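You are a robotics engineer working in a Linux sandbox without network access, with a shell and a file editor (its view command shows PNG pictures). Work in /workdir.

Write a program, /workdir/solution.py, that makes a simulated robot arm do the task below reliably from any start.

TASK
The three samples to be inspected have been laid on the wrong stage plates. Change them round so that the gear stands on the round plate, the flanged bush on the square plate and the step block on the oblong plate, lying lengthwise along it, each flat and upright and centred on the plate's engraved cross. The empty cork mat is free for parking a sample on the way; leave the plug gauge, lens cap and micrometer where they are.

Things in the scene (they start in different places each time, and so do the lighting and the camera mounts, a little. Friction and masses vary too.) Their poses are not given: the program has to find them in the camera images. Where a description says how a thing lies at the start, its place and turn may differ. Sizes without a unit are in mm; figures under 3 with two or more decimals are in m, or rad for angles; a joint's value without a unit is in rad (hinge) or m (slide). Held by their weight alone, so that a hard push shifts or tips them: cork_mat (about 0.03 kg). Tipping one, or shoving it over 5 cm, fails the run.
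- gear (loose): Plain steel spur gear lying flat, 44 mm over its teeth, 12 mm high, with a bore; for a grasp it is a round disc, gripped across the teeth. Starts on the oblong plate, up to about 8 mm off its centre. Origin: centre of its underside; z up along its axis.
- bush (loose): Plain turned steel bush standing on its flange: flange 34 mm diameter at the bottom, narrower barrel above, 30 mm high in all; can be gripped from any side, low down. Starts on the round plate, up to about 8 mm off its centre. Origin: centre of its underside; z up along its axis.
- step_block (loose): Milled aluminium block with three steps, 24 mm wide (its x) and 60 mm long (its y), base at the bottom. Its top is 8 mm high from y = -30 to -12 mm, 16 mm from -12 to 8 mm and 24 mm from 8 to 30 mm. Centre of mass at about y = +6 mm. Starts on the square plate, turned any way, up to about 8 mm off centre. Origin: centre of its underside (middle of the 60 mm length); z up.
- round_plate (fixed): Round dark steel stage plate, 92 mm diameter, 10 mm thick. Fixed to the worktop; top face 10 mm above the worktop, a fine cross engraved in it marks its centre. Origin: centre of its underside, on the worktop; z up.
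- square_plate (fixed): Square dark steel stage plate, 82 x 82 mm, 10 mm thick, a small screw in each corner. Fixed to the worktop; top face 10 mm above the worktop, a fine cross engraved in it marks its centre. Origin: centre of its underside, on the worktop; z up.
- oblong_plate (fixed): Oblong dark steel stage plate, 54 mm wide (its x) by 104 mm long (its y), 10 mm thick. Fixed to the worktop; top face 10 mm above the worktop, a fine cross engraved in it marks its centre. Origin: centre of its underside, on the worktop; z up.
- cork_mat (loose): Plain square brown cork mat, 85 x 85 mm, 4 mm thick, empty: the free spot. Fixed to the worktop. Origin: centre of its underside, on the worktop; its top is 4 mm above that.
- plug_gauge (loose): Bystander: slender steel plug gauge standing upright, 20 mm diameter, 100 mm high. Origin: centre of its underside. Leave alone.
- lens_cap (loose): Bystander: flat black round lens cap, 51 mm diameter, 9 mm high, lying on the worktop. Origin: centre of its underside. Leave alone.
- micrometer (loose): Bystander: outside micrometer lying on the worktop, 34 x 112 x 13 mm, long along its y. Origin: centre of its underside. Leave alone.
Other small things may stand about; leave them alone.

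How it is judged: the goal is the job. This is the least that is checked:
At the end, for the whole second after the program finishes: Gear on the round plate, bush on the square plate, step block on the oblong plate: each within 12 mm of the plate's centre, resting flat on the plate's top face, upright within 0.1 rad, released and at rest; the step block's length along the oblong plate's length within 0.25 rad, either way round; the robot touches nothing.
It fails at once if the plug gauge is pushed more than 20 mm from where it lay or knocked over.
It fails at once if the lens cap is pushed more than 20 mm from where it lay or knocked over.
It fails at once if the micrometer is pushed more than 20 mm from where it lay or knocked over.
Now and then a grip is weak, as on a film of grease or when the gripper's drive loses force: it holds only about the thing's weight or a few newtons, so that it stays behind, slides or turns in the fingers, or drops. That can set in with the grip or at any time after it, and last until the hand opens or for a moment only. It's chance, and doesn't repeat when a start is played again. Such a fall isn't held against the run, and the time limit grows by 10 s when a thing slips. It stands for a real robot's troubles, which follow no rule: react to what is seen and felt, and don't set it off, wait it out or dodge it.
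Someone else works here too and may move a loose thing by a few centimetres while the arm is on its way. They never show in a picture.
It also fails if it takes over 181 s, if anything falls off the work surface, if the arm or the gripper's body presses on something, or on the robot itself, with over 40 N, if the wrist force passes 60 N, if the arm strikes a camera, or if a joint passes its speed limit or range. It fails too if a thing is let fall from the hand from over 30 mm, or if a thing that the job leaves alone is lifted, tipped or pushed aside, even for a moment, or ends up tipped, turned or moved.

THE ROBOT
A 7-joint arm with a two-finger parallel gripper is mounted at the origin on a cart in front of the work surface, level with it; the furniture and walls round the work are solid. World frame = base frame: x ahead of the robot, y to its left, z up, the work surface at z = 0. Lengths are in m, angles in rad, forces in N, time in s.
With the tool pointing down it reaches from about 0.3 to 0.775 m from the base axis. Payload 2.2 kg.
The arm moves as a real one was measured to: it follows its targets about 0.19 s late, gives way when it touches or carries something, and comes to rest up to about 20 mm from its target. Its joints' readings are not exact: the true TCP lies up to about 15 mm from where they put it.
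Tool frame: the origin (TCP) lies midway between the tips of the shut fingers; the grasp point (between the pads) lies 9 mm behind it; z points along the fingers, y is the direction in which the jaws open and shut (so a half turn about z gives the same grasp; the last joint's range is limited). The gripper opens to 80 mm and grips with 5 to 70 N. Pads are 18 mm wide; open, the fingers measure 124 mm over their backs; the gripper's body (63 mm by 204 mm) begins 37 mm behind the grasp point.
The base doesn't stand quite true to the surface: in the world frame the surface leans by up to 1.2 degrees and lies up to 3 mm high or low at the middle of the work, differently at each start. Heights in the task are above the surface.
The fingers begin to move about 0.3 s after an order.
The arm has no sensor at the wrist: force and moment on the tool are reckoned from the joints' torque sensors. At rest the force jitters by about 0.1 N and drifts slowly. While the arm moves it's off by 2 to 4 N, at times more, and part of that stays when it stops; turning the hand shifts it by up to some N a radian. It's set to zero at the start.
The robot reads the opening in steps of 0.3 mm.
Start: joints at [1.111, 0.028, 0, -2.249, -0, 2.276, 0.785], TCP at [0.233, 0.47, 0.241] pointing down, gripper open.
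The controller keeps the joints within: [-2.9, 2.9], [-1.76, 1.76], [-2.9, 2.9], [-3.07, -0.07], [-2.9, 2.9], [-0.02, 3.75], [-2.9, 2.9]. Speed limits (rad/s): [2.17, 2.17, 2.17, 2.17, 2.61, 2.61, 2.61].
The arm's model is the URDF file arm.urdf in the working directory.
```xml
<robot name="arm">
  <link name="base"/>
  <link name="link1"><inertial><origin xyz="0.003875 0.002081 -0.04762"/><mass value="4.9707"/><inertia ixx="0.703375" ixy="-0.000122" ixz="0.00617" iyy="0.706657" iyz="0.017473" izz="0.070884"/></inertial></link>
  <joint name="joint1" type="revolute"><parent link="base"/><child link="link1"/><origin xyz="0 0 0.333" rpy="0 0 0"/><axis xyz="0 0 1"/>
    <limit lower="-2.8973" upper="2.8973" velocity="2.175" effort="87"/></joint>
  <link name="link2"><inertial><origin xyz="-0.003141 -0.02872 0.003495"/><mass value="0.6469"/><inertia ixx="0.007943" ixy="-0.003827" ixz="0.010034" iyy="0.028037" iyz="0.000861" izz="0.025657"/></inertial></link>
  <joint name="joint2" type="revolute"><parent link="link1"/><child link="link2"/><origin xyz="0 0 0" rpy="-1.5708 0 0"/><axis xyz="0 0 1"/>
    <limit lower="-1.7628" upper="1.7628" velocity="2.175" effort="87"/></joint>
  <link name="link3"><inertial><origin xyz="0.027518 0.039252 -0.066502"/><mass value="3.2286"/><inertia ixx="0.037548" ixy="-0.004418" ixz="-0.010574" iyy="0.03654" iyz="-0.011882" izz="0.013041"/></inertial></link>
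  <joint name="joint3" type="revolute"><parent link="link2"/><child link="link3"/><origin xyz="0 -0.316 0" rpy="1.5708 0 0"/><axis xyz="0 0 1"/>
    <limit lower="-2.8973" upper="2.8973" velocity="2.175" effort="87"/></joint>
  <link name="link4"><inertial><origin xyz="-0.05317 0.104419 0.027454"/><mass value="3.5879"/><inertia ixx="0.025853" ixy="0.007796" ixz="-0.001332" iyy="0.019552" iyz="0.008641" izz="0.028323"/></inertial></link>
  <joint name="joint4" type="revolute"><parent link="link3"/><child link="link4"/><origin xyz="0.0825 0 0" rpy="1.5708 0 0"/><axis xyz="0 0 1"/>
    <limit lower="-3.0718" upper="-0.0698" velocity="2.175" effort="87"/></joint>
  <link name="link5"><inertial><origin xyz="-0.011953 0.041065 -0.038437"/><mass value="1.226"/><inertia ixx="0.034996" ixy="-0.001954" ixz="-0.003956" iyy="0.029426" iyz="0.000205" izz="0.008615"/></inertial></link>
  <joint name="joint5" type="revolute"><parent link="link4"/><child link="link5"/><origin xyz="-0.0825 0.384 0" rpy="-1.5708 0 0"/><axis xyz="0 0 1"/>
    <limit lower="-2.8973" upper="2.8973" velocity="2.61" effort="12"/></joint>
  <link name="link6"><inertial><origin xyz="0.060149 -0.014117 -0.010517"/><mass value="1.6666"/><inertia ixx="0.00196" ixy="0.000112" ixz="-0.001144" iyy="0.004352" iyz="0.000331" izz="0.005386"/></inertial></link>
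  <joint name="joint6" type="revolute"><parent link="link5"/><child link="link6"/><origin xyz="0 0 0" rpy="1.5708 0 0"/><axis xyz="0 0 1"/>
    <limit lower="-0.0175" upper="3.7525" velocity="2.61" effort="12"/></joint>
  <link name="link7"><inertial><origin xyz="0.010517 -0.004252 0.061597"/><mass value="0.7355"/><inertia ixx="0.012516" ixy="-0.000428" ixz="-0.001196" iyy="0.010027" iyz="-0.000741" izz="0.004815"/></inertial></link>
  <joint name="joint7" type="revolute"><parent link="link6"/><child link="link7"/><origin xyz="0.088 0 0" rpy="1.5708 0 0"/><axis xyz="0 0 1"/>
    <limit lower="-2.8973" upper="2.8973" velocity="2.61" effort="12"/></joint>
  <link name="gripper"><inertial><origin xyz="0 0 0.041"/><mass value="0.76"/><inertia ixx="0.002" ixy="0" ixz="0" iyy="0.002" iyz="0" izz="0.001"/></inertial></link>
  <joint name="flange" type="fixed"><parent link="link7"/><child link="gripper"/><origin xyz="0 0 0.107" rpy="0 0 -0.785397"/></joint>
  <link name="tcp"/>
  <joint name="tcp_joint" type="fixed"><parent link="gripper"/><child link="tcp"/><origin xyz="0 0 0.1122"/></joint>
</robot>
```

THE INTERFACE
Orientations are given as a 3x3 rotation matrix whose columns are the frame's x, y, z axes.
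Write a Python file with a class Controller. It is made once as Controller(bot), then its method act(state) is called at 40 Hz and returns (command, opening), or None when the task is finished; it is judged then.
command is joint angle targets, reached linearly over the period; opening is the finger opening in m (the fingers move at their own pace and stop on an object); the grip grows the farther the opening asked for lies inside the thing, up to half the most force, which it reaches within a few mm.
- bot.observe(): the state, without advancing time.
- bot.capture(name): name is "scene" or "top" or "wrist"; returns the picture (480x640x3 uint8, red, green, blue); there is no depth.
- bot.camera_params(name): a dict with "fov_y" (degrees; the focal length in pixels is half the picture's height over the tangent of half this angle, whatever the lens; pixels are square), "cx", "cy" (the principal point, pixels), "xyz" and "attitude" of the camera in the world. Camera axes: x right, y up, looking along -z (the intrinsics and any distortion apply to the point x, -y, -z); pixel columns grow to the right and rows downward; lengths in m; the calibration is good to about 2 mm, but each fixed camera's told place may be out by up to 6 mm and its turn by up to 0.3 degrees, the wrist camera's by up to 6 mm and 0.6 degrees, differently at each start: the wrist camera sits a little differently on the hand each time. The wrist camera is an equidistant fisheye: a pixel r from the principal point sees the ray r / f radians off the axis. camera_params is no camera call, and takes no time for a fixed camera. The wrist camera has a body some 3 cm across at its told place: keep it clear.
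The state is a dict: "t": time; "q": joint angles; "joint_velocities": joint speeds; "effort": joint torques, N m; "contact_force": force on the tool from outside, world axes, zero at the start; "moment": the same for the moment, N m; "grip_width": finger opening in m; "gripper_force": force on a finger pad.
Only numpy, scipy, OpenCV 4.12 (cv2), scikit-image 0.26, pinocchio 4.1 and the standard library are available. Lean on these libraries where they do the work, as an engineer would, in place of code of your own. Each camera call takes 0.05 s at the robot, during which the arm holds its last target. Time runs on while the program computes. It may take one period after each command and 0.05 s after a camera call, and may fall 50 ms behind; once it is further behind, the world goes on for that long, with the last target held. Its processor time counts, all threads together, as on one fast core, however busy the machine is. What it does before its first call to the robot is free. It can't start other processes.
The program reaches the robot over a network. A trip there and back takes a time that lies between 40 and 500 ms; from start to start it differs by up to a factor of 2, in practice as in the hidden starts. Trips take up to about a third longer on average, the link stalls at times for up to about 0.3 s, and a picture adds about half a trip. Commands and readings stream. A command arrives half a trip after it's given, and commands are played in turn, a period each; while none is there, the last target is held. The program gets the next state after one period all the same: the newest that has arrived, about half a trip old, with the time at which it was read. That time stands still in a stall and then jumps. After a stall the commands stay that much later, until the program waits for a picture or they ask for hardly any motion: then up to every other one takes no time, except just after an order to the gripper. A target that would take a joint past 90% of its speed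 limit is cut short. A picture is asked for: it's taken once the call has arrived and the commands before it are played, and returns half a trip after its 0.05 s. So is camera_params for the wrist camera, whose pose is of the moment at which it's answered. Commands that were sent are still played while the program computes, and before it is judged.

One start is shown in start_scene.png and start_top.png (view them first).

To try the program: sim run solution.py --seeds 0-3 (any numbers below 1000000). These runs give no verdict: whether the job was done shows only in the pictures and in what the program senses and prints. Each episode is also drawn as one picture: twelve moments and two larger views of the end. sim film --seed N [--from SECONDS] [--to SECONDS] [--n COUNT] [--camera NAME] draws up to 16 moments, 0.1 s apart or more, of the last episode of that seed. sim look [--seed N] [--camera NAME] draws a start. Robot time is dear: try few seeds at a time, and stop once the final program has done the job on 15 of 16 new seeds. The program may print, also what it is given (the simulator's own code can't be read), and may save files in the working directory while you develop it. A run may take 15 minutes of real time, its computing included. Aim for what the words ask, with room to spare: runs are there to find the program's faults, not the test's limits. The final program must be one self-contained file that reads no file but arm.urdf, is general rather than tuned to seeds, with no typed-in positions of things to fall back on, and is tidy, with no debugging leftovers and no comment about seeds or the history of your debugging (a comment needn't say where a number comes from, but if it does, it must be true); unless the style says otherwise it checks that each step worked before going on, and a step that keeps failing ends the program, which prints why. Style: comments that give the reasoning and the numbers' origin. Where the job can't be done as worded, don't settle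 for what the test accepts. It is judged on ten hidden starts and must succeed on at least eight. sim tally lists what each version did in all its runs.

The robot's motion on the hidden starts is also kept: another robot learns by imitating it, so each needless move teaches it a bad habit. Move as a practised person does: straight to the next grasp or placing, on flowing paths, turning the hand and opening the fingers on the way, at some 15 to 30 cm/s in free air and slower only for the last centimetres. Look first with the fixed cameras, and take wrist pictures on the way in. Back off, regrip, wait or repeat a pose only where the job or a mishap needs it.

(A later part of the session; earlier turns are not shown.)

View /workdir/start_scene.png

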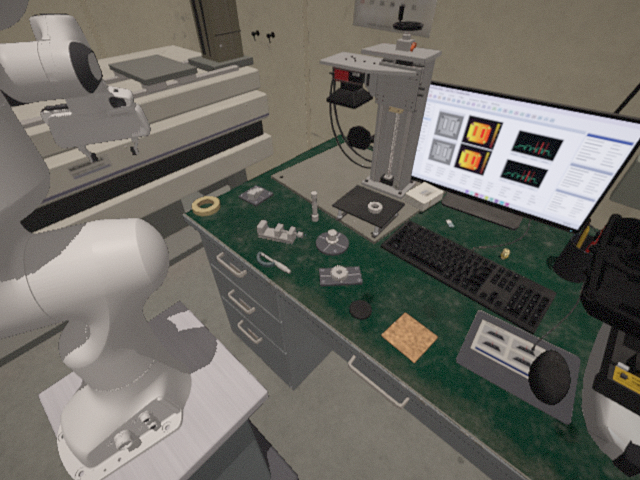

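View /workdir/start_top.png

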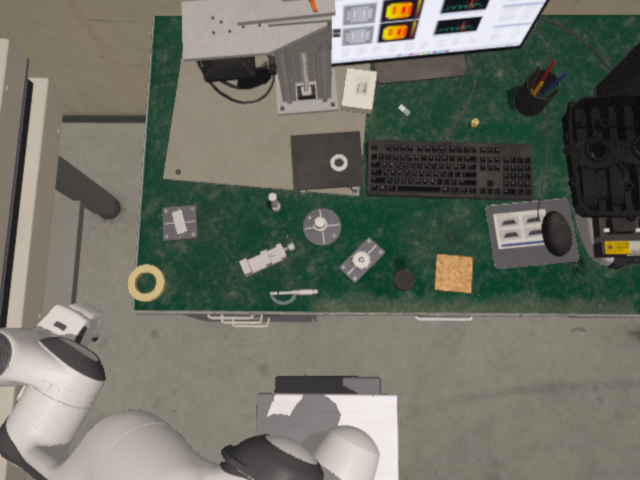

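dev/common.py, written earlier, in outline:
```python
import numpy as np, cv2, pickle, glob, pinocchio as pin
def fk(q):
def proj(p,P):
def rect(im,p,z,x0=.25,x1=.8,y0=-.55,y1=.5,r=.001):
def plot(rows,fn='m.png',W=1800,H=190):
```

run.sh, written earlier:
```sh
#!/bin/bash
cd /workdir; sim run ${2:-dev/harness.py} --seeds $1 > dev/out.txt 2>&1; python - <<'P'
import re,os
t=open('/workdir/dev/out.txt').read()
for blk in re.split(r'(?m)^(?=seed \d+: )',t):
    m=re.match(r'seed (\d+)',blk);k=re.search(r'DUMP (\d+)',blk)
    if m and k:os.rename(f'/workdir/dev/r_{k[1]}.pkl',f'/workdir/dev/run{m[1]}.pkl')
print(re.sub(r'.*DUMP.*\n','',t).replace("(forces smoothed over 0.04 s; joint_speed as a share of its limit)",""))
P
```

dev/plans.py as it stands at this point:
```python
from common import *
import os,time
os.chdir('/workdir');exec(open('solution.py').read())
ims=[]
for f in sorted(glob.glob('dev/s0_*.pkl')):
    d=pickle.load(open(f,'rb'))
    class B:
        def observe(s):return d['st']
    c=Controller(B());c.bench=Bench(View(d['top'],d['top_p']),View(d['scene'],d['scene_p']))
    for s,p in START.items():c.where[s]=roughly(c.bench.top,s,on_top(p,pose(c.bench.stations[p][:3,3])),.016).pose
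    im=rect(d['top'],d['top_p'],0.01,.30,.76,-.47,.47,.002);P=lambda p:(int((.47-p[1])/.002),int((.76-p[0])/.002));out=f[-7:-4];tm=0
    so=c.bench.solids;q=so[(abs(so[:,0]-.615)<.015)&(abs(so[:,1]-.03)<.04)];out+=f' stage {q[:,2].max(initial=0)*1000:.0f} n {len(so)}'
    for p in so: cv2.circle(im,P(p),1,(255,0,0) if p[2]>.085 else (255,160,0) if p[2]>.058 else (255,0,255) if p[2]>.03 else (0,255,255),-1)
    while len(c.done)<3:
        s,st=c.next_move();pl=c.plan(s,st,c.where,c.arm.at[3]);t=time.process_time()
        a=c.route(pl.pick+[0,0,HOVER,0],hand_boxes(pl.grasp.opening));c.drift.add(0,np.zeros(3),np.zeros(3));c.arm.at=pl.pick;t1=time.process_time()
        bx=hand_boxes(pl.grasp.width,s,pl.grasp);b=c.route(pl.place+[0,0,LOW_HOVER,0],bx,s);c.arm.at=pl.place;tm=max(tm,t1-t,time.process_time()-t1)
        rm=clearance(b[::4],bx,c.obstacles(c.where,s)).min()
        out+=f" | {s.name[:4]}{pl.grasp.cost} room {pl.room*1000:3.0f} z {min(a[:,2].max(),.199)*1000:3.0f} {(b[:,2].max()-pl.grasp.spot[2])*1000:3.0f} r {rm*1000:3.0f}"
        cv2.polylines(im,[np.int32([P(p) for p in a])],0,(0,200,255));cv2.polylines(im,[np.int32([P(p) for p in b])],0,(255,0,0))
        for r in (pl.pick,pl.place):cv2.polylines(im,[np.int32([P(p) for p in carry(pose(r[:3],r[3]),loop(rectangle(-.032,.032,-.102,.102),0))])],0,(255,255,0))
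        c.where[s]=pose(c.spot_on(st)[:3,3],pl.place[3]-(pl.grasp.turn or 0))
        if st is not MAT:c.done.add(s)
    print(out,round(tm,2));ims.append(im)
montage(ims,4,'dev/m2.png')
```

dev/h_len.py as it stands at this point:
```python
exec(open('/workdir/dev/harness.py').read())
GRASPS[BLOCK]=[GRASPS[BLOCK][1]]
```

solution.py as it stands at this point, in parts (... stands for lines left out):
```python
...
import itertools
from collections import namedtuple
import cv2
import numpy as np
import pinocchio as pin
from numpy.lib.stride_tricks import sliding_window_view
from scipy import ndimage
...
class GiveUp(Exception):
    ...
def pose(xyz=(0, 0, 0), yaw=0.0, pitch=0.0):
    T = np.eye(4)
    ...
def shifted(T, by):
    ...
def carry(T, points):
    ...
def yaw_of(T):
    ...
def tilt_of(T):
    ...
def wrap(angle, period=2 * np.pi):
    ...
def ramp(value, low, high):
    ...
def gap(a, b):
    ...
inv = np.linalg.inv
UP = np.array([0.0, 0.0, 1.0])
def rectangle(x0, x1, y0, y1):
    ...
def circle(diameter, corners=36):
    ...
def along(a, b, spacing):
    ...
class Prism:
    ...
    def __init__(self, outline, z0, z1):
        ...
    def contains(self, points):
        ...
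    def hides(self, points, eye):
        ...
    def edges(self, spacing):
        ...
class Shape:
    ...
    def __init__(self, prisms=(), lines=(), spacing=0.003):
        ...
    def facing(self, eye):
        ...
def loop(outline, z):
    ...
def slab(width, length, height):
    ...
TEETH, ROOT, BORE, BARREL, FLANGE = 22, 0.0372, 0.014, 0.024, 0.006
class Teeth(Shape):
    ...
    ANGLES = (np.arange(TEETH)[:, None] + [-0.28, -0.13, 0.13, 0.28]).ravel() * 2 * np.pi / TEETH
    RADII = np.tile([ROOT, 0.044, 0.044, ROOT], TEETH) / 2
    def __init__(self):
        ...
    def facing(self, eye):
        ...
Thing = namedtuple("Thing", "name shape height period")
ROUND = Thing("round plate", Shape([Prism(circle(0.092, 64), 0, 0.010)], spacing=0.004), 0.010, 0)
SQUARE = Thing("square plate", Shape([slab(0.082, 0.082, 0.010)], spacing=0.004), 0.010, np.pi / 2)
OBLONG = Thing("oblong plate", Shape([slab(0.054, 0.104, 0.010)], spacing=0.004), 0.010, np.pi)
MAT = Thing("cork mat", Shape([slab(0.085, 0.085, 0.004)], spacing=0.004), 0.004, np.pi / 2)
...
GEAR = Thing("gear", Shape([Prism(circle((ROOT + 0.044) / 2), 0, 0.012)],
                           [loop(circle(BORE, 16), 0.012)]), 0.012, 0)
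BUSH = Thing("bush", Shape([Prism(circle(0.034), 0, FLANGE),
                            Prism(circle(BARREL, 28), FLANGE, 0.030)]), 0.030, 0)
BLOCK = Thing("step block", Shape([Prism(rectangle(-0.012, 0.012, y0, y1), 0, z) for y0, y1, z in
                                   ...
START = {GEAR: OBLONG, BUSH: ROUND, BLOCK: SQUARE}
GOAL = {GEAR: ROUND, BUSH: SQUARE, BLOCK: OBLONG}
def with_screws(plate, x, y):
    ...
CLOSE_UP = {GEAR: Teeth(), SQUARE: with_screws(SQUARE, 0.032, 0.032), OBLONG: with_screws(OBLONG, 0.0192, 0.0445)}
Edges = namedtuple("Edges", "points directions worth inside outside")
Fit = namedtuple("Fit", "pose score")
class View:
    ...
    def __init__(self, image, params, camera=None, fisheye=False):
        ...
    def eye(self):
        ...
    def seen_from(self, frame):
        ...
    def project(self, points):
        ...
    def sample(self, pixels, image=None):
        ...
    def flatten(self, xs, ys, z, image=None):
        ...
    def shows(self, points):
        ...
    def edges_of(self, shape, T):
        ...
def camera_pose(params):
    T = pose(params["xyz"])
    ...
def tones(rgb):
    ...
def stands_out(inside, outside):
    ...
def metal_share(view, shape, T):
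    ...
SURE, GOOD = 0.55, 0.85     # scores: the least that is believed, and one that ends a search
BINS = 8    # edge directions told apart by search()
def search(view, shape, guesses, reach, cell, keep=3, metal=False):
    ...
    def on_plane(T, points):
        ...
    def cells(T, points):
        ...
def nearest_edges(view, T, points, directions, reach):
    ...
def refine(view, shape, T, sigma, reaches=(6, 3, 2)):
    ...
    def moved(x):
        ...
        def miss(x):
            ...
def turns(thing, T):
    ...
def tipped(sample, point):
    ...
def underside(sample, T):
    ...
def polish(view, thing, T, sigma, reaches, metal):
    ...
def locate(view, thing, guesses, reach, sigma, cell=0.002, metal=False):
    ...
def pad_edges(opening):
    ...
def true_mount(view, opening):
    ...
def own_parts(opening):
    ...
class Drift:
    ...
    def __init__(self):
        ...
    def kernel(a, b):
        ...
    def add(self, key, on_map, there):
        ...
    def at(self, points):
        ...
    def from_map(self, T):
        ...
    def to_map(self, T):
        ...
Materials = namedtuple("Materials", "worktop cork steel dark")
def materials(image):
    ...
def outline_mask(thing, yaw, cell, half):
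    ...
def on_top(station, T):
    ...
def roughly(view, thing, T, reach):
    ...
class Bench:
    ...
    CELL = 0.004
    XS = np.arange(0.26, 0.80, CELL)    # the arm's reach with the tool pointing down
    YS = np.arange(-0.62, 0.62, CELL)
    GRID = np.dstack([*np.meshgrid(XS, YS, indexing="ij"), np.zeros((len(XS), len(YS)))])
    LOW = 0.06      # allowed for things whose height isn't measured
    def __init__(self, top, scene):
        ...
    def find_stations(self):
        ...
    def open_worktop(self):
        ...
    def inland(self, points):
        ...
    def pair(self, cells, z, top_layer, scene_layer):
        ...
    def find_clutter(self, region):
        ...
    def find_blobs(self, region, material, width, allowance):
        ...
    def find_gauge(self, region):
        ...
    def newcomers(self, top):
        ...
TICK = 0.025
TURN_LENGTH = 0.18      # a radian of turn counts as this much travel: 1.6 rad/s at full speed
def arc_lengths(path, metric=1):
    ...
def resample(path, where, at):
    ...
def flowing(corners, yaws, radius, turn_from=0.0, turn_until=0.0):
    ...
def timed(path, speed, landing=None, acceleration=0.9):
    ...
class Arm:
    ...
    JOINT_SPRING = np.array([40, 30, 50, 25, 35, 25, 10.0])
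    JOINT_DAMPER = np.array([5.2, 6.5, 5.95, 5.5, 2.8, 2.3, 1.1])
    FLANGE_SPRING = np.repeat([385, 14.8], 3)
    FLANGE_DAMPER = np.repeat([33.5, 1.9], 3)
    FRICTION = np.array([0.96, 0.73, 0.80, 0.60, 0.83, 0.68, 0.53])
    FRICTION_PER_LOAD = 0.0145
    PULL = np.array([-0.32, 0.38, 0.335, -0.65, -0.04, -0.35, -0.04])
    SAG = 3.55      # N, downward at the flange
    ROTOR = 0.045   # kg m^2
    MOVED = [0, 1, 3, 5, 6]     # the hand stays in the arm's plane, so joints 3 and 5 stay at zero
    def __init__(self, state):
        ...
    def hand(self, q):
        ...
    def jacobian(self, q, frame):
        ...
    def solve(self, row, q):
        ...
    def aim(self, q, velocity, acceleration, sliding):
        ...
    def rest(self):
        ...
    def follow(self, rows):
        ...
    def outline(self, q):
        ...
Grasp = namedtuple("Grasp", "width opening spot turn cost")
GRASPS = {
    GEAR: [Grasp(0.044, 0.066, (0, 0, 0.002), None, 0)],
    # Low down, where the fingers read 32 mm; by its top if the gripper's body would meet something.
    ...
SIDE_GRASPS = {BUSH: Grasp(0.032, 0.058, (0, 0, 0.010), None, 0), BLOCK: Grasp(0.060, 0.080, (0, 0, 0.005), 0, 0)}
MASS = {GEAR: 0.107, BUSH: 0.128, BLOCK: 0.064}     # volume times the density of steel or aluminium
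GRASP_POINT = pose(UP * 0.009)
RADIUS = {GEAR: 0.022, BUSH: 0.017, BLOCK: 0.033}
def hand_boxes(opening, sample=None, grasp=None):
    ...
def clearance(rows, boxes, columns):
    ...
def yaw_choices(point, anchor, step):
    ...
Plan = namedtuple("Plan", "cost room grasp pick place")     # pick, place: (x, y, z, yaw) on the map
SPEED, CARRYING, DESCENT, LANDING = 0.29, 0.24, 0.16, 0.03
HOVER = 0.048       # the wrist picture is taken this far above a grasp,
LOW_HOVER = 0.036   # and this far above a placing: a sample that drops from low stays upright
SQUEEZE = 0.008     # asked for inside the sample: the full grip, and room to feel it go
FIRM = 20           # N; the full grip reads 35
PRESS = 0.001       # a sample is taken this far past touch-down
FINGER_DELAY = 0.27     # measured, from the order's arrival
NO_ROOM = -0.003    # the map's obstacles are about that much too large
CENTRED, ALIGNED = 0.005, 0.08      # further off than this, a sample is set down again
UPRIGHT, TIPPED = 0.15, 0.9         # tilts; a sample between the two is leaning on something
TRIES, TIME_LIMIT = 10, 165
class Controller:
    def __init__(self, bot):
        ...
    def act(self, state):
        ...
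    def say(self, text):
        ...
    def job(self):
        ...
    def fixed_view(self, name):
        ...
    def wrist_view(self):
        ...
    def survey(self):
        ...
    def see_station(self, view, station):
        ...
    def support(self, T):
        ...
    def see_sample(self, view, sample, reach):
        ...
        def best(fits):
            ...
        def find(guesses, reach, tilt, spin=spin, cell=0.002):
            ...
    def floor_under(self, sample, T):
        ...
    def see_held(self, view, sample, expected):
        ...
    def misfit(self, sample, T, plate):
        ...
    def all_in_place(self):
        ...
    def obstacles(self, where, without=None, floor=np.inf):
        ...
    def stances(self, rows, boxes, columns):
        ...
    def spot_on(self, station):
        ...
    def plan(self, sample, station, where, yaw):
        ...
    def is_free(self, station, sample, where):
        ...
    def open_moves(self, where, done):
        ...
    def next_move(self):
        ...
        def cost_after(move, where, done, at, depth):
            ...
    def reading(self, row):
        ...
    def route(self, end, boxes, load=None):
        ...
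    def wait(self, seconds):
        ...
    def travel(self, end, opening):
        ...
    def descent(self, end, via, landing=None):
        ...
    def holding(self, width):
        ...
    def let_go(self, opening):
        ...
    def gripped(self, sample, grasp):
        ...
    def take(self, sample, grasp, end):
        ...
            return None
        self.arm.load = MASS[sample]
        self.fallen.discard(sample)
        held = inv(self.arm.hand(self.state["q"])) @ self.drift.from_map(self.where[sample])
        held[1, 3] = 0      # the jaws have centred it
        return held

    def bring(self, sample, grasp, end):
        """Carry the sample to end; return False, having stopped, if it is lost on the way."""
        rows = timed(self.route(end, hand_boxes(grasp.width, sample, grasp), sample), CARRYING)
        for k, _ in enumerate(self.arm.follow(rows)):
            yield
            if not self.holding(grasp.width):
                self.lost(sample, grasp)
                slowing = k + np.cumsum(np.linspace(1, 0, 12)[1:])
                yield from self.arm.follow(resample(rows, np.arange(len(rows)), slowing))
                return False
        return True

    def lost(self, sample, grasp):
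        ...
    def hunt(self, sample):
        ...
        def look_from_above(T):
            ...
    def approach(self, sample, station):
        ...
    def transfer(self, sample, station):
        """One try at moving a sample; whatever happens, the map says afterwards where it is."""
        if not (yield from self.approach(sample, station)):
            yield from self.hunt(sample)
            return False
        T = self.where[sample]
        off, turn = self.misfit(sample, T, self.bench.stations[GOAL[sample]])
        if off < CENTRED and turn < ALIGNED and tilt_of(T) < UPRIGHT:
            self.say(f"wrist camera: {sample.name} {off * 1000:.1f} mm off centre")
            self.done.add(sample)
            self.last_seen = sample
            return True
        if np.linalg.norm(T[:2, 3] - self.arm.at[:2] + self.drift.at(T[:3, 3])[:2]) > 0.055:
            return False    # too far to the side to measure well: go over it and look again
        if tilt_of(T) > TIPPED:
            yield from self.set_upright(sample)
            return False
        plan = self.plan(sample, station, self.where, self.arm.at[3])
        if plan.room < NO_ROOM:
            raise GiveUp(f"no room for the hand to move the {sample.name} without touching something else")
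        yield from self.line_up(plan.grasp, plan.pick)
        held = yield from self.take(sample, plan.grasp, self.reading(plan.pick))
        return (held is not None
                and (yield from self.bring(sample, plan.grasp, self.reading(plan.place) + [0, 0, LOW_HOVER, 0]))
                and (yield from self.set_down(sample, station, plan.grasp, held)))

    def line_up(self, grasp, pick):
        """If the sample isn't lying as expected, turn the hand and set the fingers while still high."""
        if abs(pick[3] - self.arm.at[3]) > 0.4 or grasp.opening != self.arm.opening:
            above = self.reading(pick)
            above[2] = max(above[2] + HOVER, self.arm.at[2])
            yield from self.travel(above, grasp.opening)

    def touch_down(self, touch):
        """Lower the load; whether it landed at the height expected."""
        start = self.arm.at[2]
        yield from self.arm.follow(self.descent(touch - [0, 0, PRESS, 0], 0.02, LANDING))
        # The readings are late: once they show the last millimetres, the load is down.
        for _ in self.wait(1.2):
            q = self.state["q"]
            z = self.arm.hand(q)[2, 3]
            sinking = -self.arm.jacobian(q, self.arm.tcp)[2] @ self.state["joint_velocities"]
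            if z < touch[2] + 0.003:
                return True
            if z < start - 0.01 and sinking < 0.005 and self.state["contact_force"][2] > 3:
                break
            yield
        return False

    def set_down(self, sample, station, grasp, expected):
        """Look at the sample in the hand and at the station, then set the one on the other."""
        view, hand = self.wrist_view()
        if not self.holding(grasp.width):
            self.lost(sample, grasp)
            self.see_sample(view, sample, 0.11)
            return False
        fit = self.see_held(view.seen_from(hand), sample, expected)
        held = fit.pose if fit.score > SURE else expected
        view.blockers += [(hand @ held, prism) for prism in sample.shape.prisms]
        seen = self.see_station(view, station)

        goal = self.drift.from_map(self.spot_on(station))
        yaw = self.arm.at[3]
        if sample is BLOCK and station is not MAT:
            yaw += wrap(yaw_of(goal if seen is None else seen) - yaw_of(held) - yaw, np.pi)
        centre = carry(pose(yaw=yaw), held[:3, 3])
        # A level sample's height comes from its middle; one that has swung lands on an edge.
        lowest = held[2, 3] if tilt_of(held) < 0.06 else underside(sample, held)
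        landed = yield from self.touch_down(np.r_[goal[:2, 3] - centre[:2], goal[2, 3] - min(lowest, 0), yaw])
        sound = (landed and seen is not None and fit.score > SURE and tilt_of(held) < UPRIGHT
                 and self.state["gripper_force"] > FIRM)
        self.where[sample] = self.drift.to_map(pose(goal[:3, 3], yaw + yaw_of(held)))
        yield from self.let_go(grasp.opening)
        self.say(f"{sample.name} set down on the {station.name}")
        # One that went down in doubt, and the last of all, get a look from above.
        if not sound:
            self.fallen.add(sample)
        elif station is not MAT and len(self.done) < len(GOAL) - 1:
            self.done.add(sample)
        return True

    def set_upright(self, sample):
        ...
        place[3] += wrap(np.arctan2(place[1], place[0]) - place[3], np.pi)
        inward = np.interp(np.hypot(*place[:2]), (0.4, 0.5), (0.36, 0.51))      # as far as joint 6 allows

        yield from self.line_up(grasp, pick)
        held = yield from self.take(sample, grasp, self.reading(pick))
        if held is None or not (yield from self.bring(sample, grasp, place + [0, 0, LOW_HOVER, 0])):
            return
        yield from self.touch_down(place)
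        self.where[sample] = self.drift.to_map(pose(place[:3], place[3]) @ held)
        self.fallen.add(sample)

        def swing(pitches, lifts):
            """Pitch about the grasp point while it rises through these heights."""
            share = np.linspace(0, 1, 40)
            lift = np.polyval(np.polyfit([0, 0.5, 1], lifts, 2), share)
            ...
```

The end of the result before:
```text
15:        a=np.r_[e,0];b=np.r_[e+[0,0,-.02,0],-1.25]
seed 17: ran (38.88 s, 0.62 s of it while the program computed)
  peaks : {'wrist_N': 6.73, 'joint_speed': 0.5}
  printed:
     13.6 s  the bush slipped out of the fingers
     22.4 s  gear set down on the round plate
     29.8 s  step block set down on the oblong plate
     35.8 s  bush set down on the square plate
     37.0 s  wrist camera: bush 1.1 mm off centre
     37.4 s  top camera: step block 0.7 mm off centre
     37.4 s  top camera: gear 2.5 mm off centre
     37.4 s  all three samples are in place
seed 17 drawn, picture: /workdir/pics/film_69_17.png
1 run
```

```bash
cd /workdir/dev; cat > dry.py <<'E'
from common import *
import os,io,contextlib
os.chdir('/workdir');exec(open('solution.py').read());rng=np.random.default_rng(0)
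for f in sorted(glob.glob('dev/s0_*.pkl')):
    d=pickle.load(open(f,'rb'))
    class B:
        def observe(s):return d['st']
    c=Controller(B());c.bench=Bench(View(d['top'],d['top_p']),View(d['scene'],d['scene_p']));c.drift.add(0,np.zeros(3),np.zeros(3))
    for s,p in START.items():c.where[s]=on_top(p,c.bench.stations[p])
    c.where[BUSH]=next(tipped(BUSH,c.where[BUSH][:3,3]))[rng.integers(40)];Q=[];c.say=lambda t:None
    try:
        for _ in c.set_upright(BUSH):
            c.state=dict(t=0,q=c.arm.q,joint_velocities=np.zeros(7),grip_width=max(c.arm.opening,.032),gripper_force=35*(c.arm.opening<.03),contact_force=np.zeros(3));Q.append(c.arm.target)
        Q=np.array(Q);print(f[-7:-4],len(Q)*TICK,'q6',Q[:,5].max().round(2),'q4',Q[:,3].min().round(2),Q[:,3].max().round(2),'q7',abs(Q[:,6]).max().round(2),'v',(abs(np.diff(Q,axis=0)).max()/TICK).round(1))
    except GiveUp as e:print(f[-7:-4],e)
E
python dry.py; cd ..; python -m pyflakes solution.py 2>&1 | head; awk 'length>120{print FILENAME": "FNR": "length}' solution.py; grep -n -i -E "seed|debug|todo" solution.py
python - <<'E'
import ast,re
s=open('/workdir/solution.py').read();t=ast.parse(s)
names={n.name for n in ast.walk(t) if isinstance(n,(ast.FunctionDef,ast.ClassDef))}|{n.id for n in ast.walk(t) if isinstance(n,ast.Name) and isinstance(n.ctx,ast.Store)}|{n.attr for n in ast.walk(t) if isinstance(n,ast.Attribute) and isinstance(n.ctx,ast.Store)}
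print([n for n in names if len(re.findall(r'\b'+n+r'\b',s))<2])
E
```

```text
000 no room for the hand to stand the bush up
001 11.925 q6 3.48 q4 -2.28 -1.23 q7 2.4 v 2.2
002 13.125 q6 3.65 q4 -2.54 -1.68 q7 2.39 v 1.6
003 12.025 q6 3.69 q4 -2.83 -1.87 q7 2.4 v 2.0
004 13.100000000000001 q6 3.7 q4 -2.75 -1.79 q7 2.4 v 1.8
005 13.100000000000001 q6 3.56 q4 -2.36 -1.43 q7 2.38 v 1.8
006 12.525 q6 3.65 q4 -2.49 -1.66 q7 2.39 v 1.6
007 no room for the hand to stand the bush up
008 12.225000000000001 q6 3.65 q4 -2.58 -1.69 q7 2.4 v 2.4
009 no room for the hand to stand the bush up
010 12.55 q6 3.69 q4 -2.75 -1.83 q7 2.41 v 1.7
011 no room for the hand to stand the bush up
012 14.375 q6 3.69 q4 -2.72 -1.8 q7 2.41 v 2.0
013 12.9 q6 3.59 q4 -2.78 -1.55 q7 2.41 v 1.7
014 14.05 q6 3.7 q4 -2.7 -1.77 q7 2.41 v 2.5
015 12.0 q6 3.68 q4 -2.73 -1.88 q7 2.41 v 1.7
016 12.3 q6 3.68 q4 -2.82 -2.01 q7 2.41 v 1.7
017 12.75 q6 3.7 q4 -2.63 -1.81 q7 2.39 v 1.6
018 13.100000000000001 q6 3.58 q4 -2.68 -1.53 q7 2.4 v 1.9
019 13.65 q6 3.7 q4 -2.73 -1.97 q7 2.41 v 2.0
020 11.350000000000001 q6 3.48 q4 -2.27 -1.21 q7 2.4 v 2.4
021 11.950000000000001 q6 3.64 q4 -2.82 -1.7 q7 2.41 v 1.6
022 12.575000000000001 q6 3.56 q4 -2.67 -1.48 q7 2.41 v 1.8
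023 no room for the hand to stand the bush up
024 11.275 q6 3.68 q4 -2.76 -1.99 q7 2.41 v 1.9
025 11.925 q6 3.59 q4 -2.6 -1.54 q7 2.38 v 1.8
026 13.450000000000001 q6 3.45 q4 -2.57 -1.08 q7 2.41 v 2.2
027 13.0 q6 3.71 q4 -2.58 -1.8 q7 2.41 v 1.8
028 12.325000000000001 q6 3.46 q4 -2.69 -1.17 q7 2.41 v 2.1
029 no room for the hand to stand the bush up
['Controller', 'act']
```

```bash
cd /workdir; sim run solution.py --seeds 100-103 2>&1 | sed 's/(forces smoothed.*//'
```

```text
seed 100: ran (38.11 s, 0.72 s of it while the program computed)
  peaks 
  printed:
      9.2 s  gear set down on the cork mat
     16.9 s  step block set down on the oblong plate
     20.4 s  the bush slipped out of the fingers
     28.1 s  bush set down on the square plate
     35.2 s  gear set down on the round plate
     36.3 s  wrist camera: gear 0.7 mm off centre
     36.7 s  top camera: bush 1.3 mm off centre
     36.7 s  all three samples are in place
seed 101: ran (46.41 s, 0.96 s of it while the program computed)
  peaks 
  printed:
      7.2 s  the step block slipped out of the fingers
     11.3 s  the step block slipped out of the fingers
     18.8 s  step block set down on the cork mat
     26.4 s  bush set down on the square plate
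     35.4 s  gear set down on the round plate
     42.9 s  step block set down on the oblong plate
     44.2 s  wrist camera: step block 1.1 mm off centre
     44.9 s  top camera: gear 2.2 mm off centre
     44.9 s  top camera: bush 1.9 mm off centre
     44.9 s  all three samples are in place
seed 102: ran (40.21 s, 0.88 s of it while the program computed)
  peaks 
  printed:
     11.3 s  gear set down on the cork mat
     18.2 s  step block set down on the oblong plate
     23.9 s  step block set down on the oblong plate
     29.6 s  bush set down on the square plate
     36.9 s  gear set down on the round plate
     38.0 s  wrist camera: gear 1.8 mm off centre
     38.3 s  top camera: bush 2.0 mm off centre
     38.7 s  scene camera: step block 2.9 mm off centre
     38.7 s  all three samples are in place
seed 103: ran (38.36 s, 0.73 s of it while the program computed)
  peaks 
  printed:
     10.1 s  bush set down on the cork mat
     18.7 s  gear set down on the round plate
     25.4 s  step block set down on the oblong plate
     34.7 s  bush set down on the square plate
     35.9 s  wrist camera: bush 1.4 mm off centre
     36.4 s  top camera: gear 1.1 mm off centre
     36.9 s  scene camera: step block 0.6 mm off centre
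     36.9 s  all three samples are in place
seed 100 drawn, picture: /workdir/pics/film_73_100.png
seed 101 drawn, picture: /workdir/pics/film_73_101.png
seed 102 drawn, picture: /workdir/pics/film_73_102.png
seed 103 drawn, picture: /workdir/pics/film_73_103.png
4 run
```

```bash
cd /workdir; sim film --seed 102 --from 13 --to 21.5 --n 16 --camera wrist; cat > dev/endpics.py <<'E'
import cv2,glob,sys,numpy as np,os
R=[]
for s in sys.argv[1:]:
    im=cv2.imread(max(glob.glob(f'/workdir/pics/film_*_{s}.png'),key=os.path.getmtime))[675:]
    top=cv2.resize(im[130:300,720:1140],None,fx=2.65,fy=2.65,interpolation=cv2.INTER_CUBIC)[:450]
    r=np.hstack([im[:,:600],top]);cv2.putText(r,s,(150,30),0,1,(0,255,255),2);R.append(r)
cv2.imwrite('/workdir/dev/m.png',np.vstack(R))
E
python dev/endpics.py 100 101 102 103; sim tally | tail -n 12
```

View /workdir/dev/m.png

View /workdir/pics/part_4_102.png

```text
picture: /workdir/pics/part_4_102.png
version 5, dev/harness.py: 10 runs, on seeds 1-5,10-13; peak wrist force 10 N, highest fall 0 mm, largest shift of a thing to be left alone 4 mm
version 6, dev/h_len.py: 2 runs, on seeds 6-7; peak wrist force 9 N, highest fall 0 mm, largest shift of a thing to be left alone 1 mm
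version 7, dev/h_drop.py: 2 runs, on seeds 8-9; peak wrist force 31 N, highest fall 59 mm, largest shift of a thing to be left alone 5 mm
version 8, dev/harness.py: 4 runs, on seeds 4,12,24,28; peak wrist force 22 N, highest fall 0 mm, largest shift of a thing to be left alone 6 mm
version 9, dev/h_tip.py: 1 runs, on seeds 16; peak wrist force 60 N, highest fall 0 mm, largest shift of a thing to be left alone 4 mm
version 10, dev/h_tip2.py: 1 runs, on seeds 27; peak wrist force 61 N, highest fall 0 mm, largest shift of a thing to be left alone 4 mm
version 11, dev/h_tip.py: 3 runs, on seeds 17-18; peak wrist force 19 N, highest fall 27 mm, largest shift of a thing to be left alone 4 mm
version 12, dev/h_tip2.py: 1 runs, on seeds 21; peak wrist force 7 N, highest fall 11 mm, largest shift of a thing to be left alone 4 mm
version 13, dev/h_drop1.py: 7 runs, on seeds 14-15,19-20,22; peak wrist force 39 N, highest fall 65 mm, largest shift of a thing to be left alone 4 mm
version 14, dev/h_tip.py: 1 runs, on seeds 21; peak wrist force 6 N, highest fall 28 mm, largest shift of a thing to be left alone 4 mm
version 15, dev/h_tip.py: 1 runs, on seeds 17; peak wrist force 7 N, highest fall 28 mm, largest shift of a thing to be left alone 4 mm
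version 16, solution.py as it stands: 4 runs, on seeds 100-103; peak wrist force 8 N, highest fall 12 mm, largest shift of a thing to be left alone 4 mm
```

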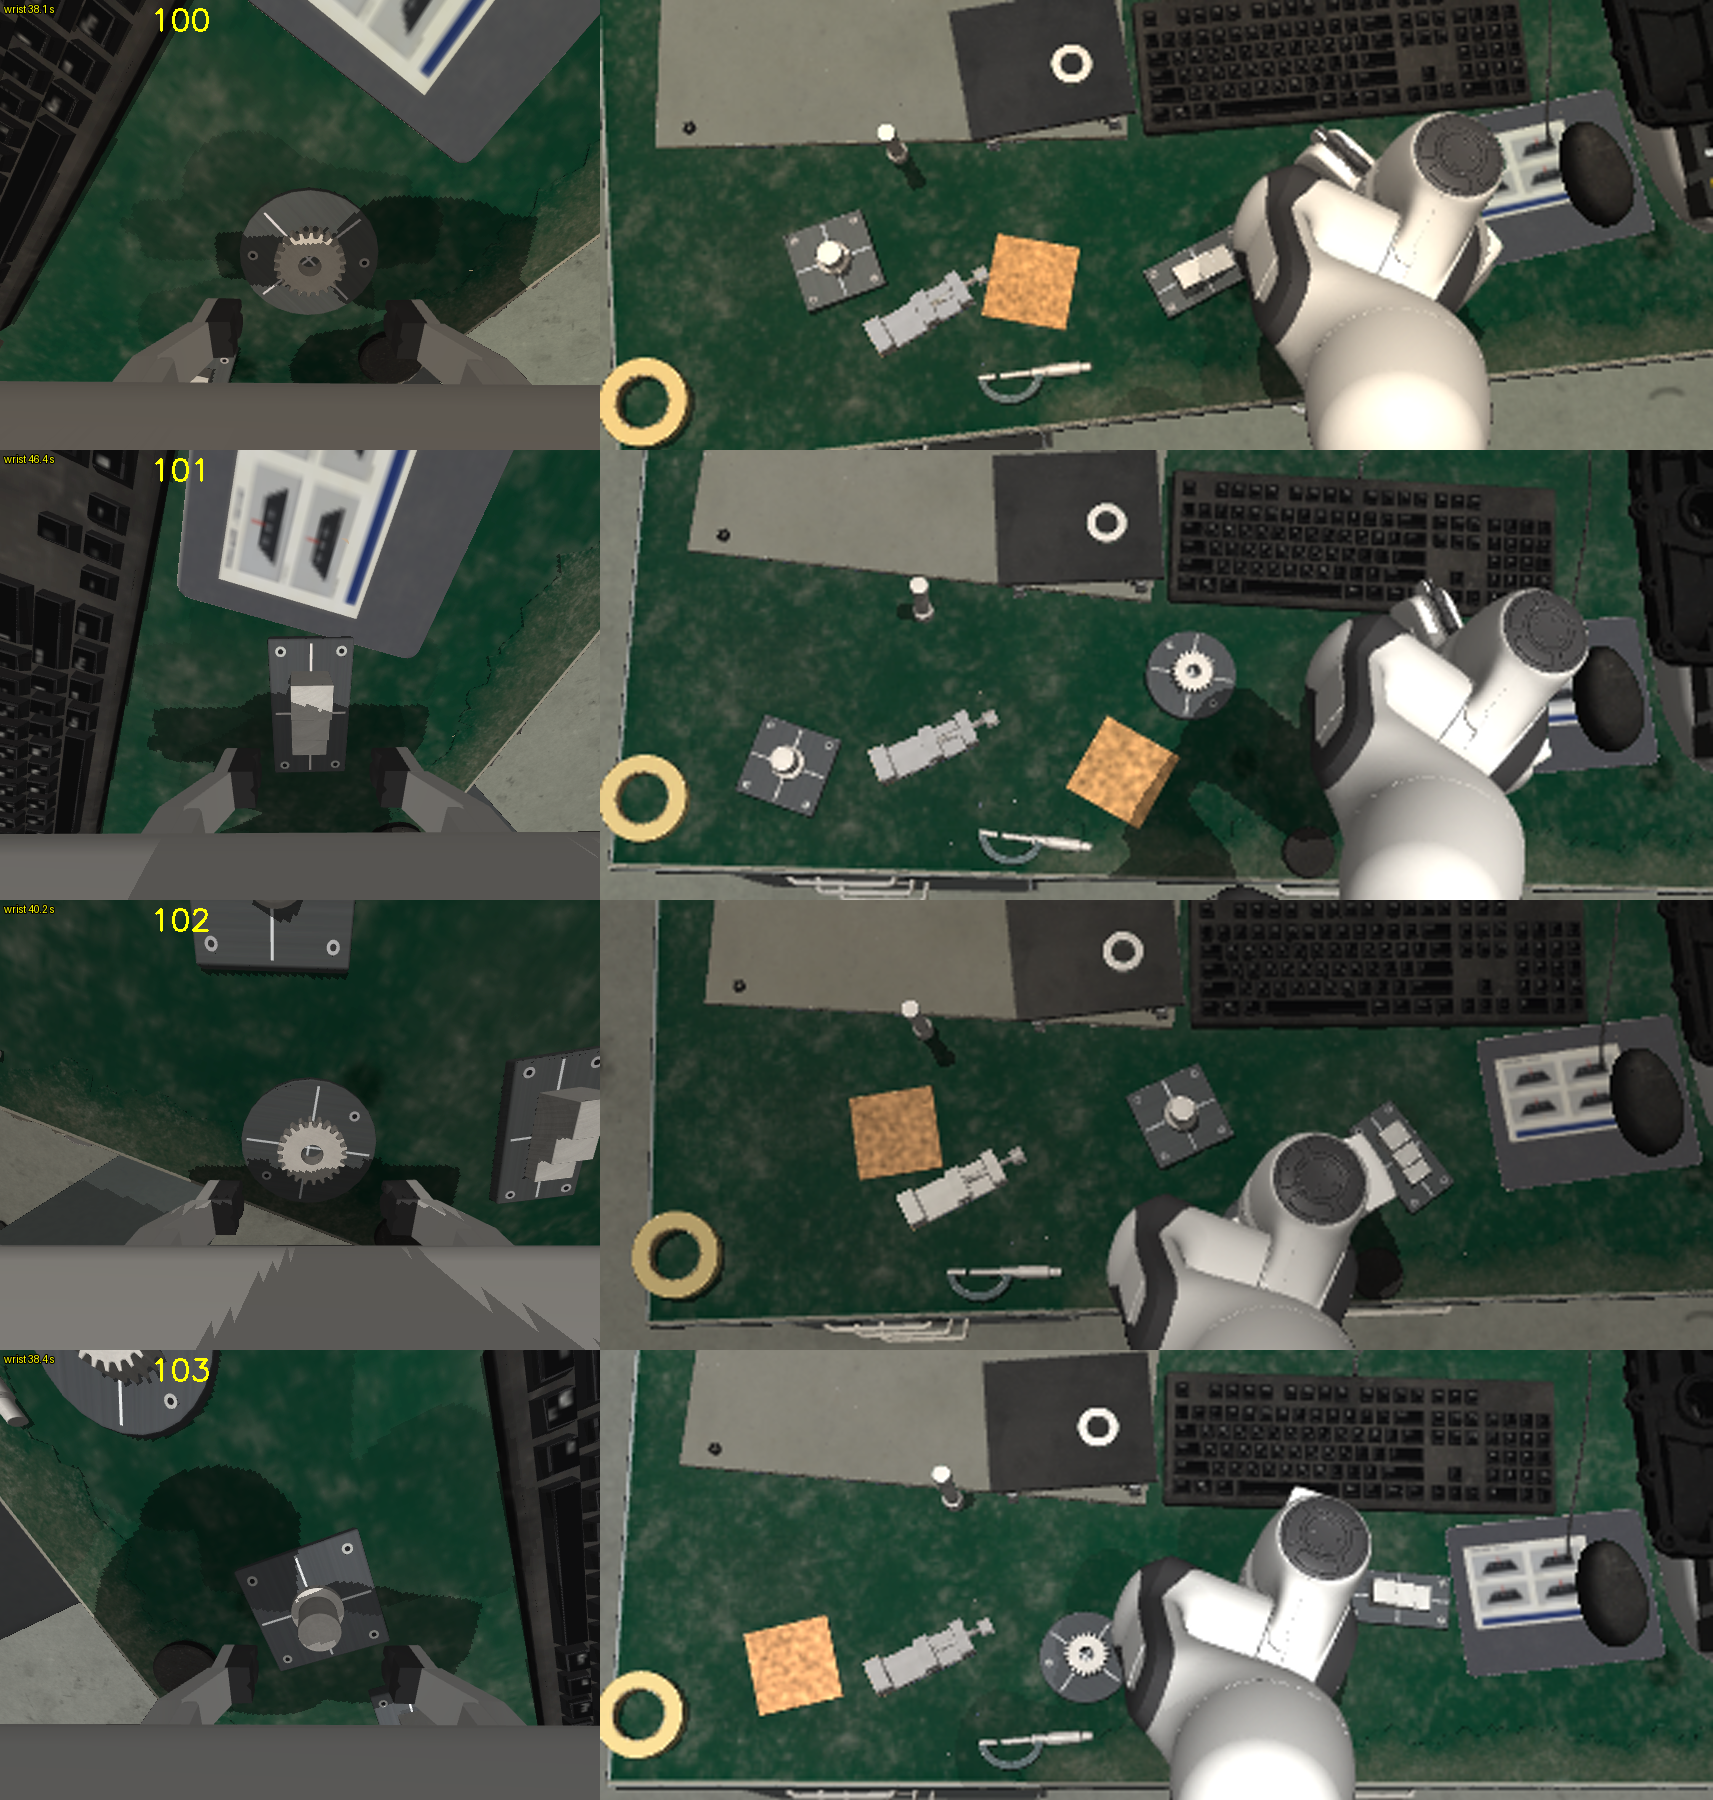

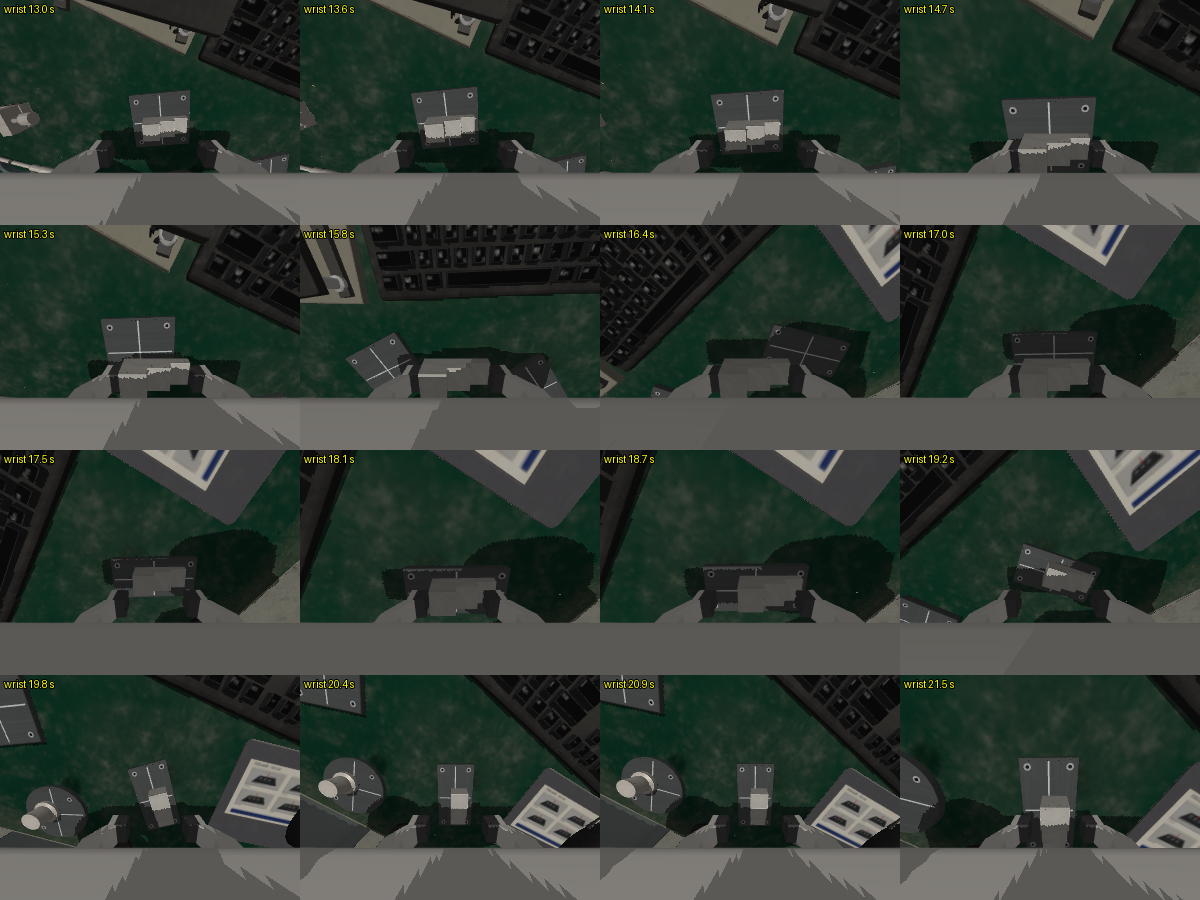

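```bash
cd /workdir; sim tally | head -n 12; sim --help 2>&1 | head -30
```

```text
versions 1-4: 36 runs
version 5, dev/harness.py: 10 runs, on seeds 1-5,10-13; peak wrist force 10 N, highest fall 0 mm, largest shift of a thing to be left alone 4 mm
version 6, dev/h_len.py: 2 runs, on seeds 6-7; peak wrist force 9 N, highest fall 0 mm, largest shift of a thing to be left alone 1 mm
version 7, dev/h_drop.py: 2 runs, on seeds 8-9; peak wrist force 31 N, highest fall 59 mm, largest shift of a thing to be left alone 5 mm
version 8, dev/harness.py: 4 runs, on seeds 4,12,24,28; peak wrist force 22 N, highest fall 0 mm, largest shift of a thing to be left alone 6 mm
version 9, dev/h_tip.py: 1 runs, on seeds 16; peak wrist force 60 N, highest fall 0 mm, largest shift of a thing to be left alone 4 mm
version 10, dev/h_tip2.py: 1 runs, on seeds 27; peak wrist force 61 N, highest fall 0 mm, largest shift of a thing to be left alone 4 mm
version 11, dev/h_tip.py: 3 runs, on seeds 17-18; peak wrist force 19 N, highest fall 27 mm, largest shift of a thing to be left alone 4 mm
version 12, dev/h_tip2.py: 1 runs, on seeds 21; peak wrist force 7 N, highest fall 11 mm, largest shift of a thing to be left alone 4 mm
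version 13, dev/h_drop1.py: 7 runs, on seeds 14-15,19-20,22; peak wrist force 39 N, highest fall 65 mm, largest shift of a thing to be left alone 4 mm
version 14, dev/h_tip.py: 1 runs, on seeds 21; peak wrist force 6 N, highest fall 28 mm, largest shift of a thing to be left alone 4 mm
version 15, dev/h_tip.py: 1 runs, on seeds 17; peak wrist force 7 N, highest fall 28 mm, largest shift of a thing to be left alone 4 mm
usage: sim [-h] {run,look,film,tally} ...

positional arguments:
  {run,look,film,tally}

options:
  -h, --help            show this help message and exit
```

```bash
cd /workdir; cat > dev/still.py <<'E'
import pickle
class Controller:
    def __init__(s,bot):s.b=bot;s.q=bot.observe()['q'];s.p=[bot.capture('top'),bot.capture('scene')]
    def act(s,st):
        if st['t']<10:return s.q,.08
        pickle.dump(s.p+[s.b.capture('top'),s.b.capture('scene')],open('/workdir/dev/still.pkl','wb'))
E
sim run dev/still.py --seeds 21 | head -3; sim tally | tail -n 2; python - <<'E'
import pickle,cv2,numpy as np
p=pickle.load(open('/workdir/dev/still.pkl','rb'));g=[cv2.cvtColor(i,cv2.COLOR_RGB2GRAY) for i in p]
cv2.imwrite('/workdir/dev/m.png',cv2.resize(np.hstack([np.dstack([g[0],g[2],g[2]]),np.dstack([g[1],g[3],g[3]])]),None,fx=1.5,fy=1.5))
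E
```

View /workdir/dev/m.png

```text
seed 21: ran (12.41 s)
  peaks (forces smoothed over 0.04 s; joint_speed as a share of its limit): {'wrist_N': 0.11, 'joint_speed': 0.01}
seed 21 drawn, picture: /workdir/pics/film_74_21.png
version 16, solution.py as it stands: 4 runs, on seeds 100-103; peak wrist force 8 N, highest fall 12 mm, largest shift of a thing to be left alone 4 mm
version 17, dev/still.py: 1 runs, on seeds 21; peak wrist force 0 N, highest fall 0 mm, largest shift of a thing to be left alone 4 mm
```

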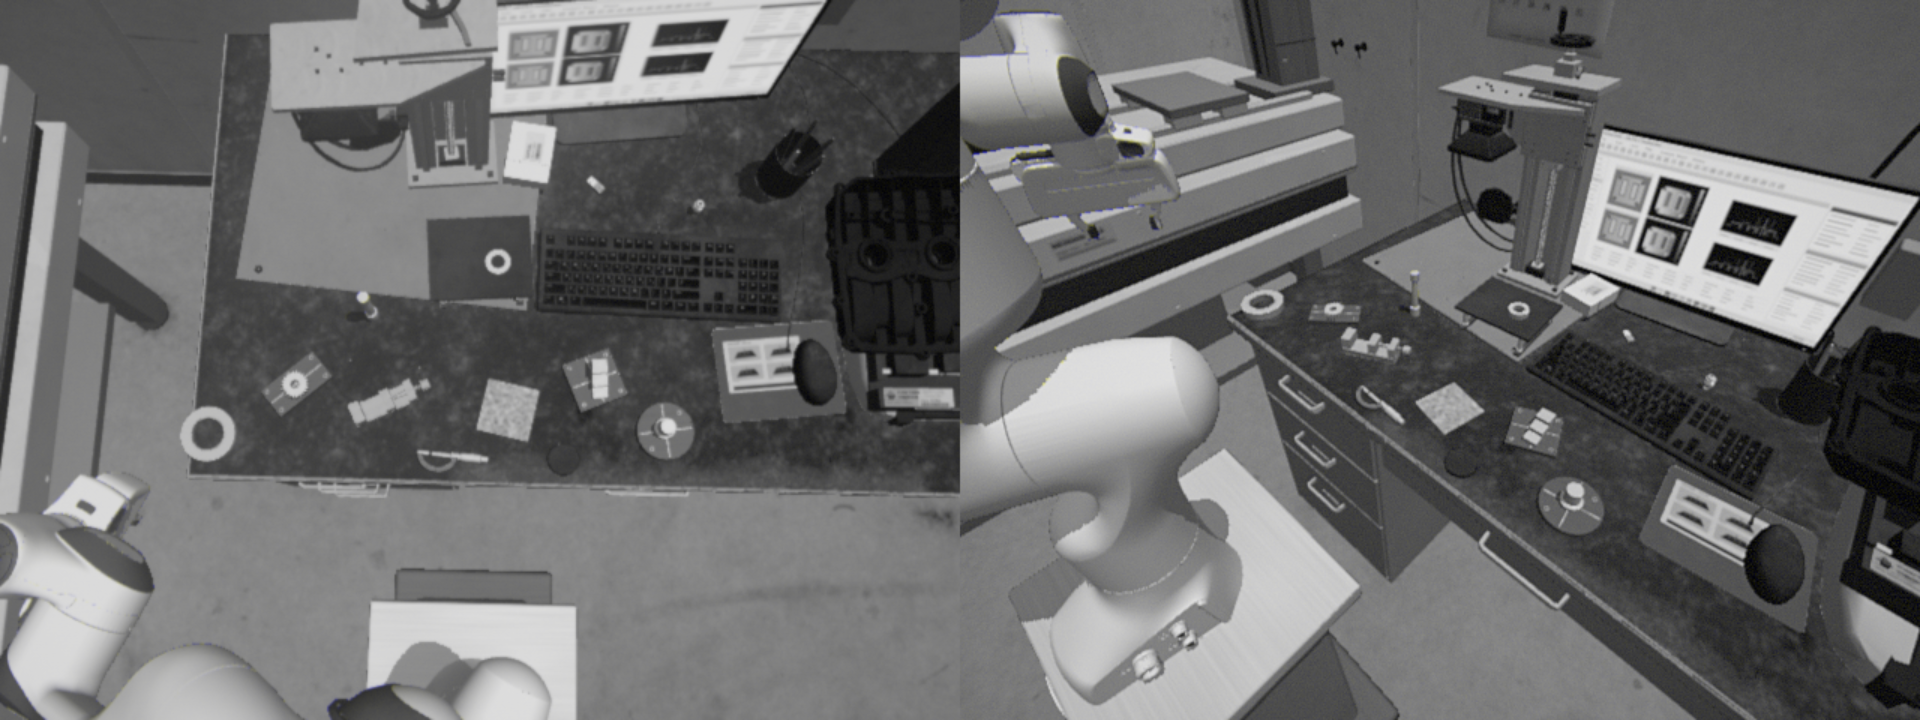

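```bash
cd /workdir; python - <<'E'
exec(open('dev/ed.py').read())
between("    def bring(self","        for k, _ in enumerate(self.arm.follow(rows)):",'''    def bring(self, sample, grasp, end):
        """Carry the sample to end; whether it is still in the hand."""
        rows = timed(self.route(end, hand_boxes(grasp.width, sample, grasp), sample), CARRYING)
        return (yield from self.haul(sample, grasp, rows))

    def haul(self, sample, grasp, rows):
        """Follow the rows with the sample; return False, having stopped, if it is lost on the way."""
''')
between("    def touch_down(","        # The readings are late",'''    def touch_down(self, sample, grasp, touch):
        """Lower the load; whether it landed, still in the hand, at the height expected."""
        start = self.arm.at[2]
        if not (yield from self.haul(sample, grasp, self.descent(touch - [0, 0, PRESS, 0], 0.02, LANDING))):
            return False
''')
rep('''            if z < touch[2] + 0.003:
                return True
''','''            if not self.holding(grasp.width):
                self.lost(sample, grasp)
                break
            if z < touch[2] + 0.003:
                return True
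''')
rep('''        landed = yield from self.touch_down(np.r_[goal[:2, 3] - centre[:2], goal[2, 3] - min(lowest, 0), yaw])
''','''        touch = np.r_[goal[:2, 3] - centre[:2], goal[2, 3] - min(lowest, 0), yaw]
        landed = yield from self.touch_down(sample, grasp, touch)
        if not self.arm.load:
            return False
''')
rep('''        yield from self.touch_down(place)
''','''        if not (yield from self.touch_down(sample, grasp, place)):
            yield from self.let_go(grasp.opening)
            self.where[sample] = pose(places[k, :3] - UP * rise)
            self.fallen.add(sample)
            return
''')
rep('''            self.last_seen = sample
            return True
''','''            self.last_seen = sample
            return True
        if station is MAT and gap(T, self.bench.stations[MAT]) < 0.025 and tilt_of(T) < UPRIGHT:
            return True     # it has dropped where it was to be parked
''')
save()
E
python - <<'E'
exec(open('/workdir/dev/ed.py').read())
rep('''        if not (yield from self.touch_down(sample, grasp, place)):
            yield from self.let_go(grasp.opening)
            self.where[sample] = pose(places[k, :3] - UP * rise)
            self.fallen.add(sample)
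            return
        self.where[sample] = self.drift.to_map(pose(place[:3], place[3]) @ held)
        self.fallen.add(sample)
''','''        landed = yield from self.touch_down(sample, grasp, place)
        self.where[sample] = self.drift.to_map(pose(place[:3], place[3]) @ held)
        self.fallen.add(sample)
        if not landed:
            yield from self.let_go(grasp.opening)
            return
''')
save()
E
cat > dev/h_drop2.py <<'E'
exec(open('/workdir/dev/harness.py').read())
H=Controller
class Controller(H):
    left=0;cnt=0
    def touch_down(s,*a):
        s.cnt+=1
        if s.cnt in (1,2):s.left=4;print('INJECT',s.state['t'])
        return (yield from H.touch_down(s,*a))
    def hook(s,st,r):
        if s.left:
            s.left-=1;return r[0],r[1]+.012
        return r
E
sed -i "s/if s.cnt in (1,2):s.left=4;print('INJECT',s.state\['t'\])/if s.cnt in (1,2):s.left=4;print('INJECT',s.state['t']);[(yield) for _ in ()] if 0 else 0/" dev/h_drop2.py; python - <<'E'
s=open('/workdir/dev/h_drop2.py').read().replace(";[(yield) for _ in ()] if 0 else 0",";yield from s.wait(.25)")
open('/workdir/dev/h_drop2.py','w').write(s)
E
cd dev; python dry.py | head -3; ./run.sh 23,25 dev/h_drop2.py
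```

```text
000 no room for the hand to stand the bush up
001 11.925 q6 3.48 q4 -2.28 -1.23 q7 2.4 v 2.2
002 13.125 q6 3.65 q4 -2.54 -1.68 q7 2.39 v 1.6
seed 23: ran (46.79 s, 0.72 s of it while the program computed)
  peaks : {'wrist_N': 37.35, 'joint_speed': 0.61}
  printed:
    INJECT 8.9917
      9.9 s  the bush slipped out of the fingers
    INJECT 17.15
     18.0 s  the gear slipped out of the fingers
     23.4 s  gear set down on the round plate
     28.1 s  the step block slipped out of the fingers
     34.6 s  step block set down on the oblong plate
     43.6 s  bush set down on the square plate
     44.8 s  wrist camera: bush 1.6 mm off centre
     45.3 s  top camera: gear 1.9 mm off centre
     45.3 s  all three samples are in place
seed 25: ran (41.18 s, 0.75 s of it while the program computed)
  peaks : {'wrist_N': 19.96, 'joint_speed': 0.52}
  printed:
    INJECT 9.7167
     10.6 s  the step block slipped out of the fingers
    INJECT 18.5167
     19.3 s  the bush slipped out of the fingers
     24.4 s  bush set down on the square plate
     31.2 s  gear set down on the round plate
     38.0 s  step block set down on the oblong plate
     39.3 s  wrist camera: step block 0.5 mm off centre
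     39.8 s  top camera: bush 1.4 mm off centre
     39.8 s  all three samples are in place
seed 23 drawn, picture: /workdir/pics/film_76_23.png
seed 25 drawn, picture: /workdir/pics/film_76_25.png
2 run
```

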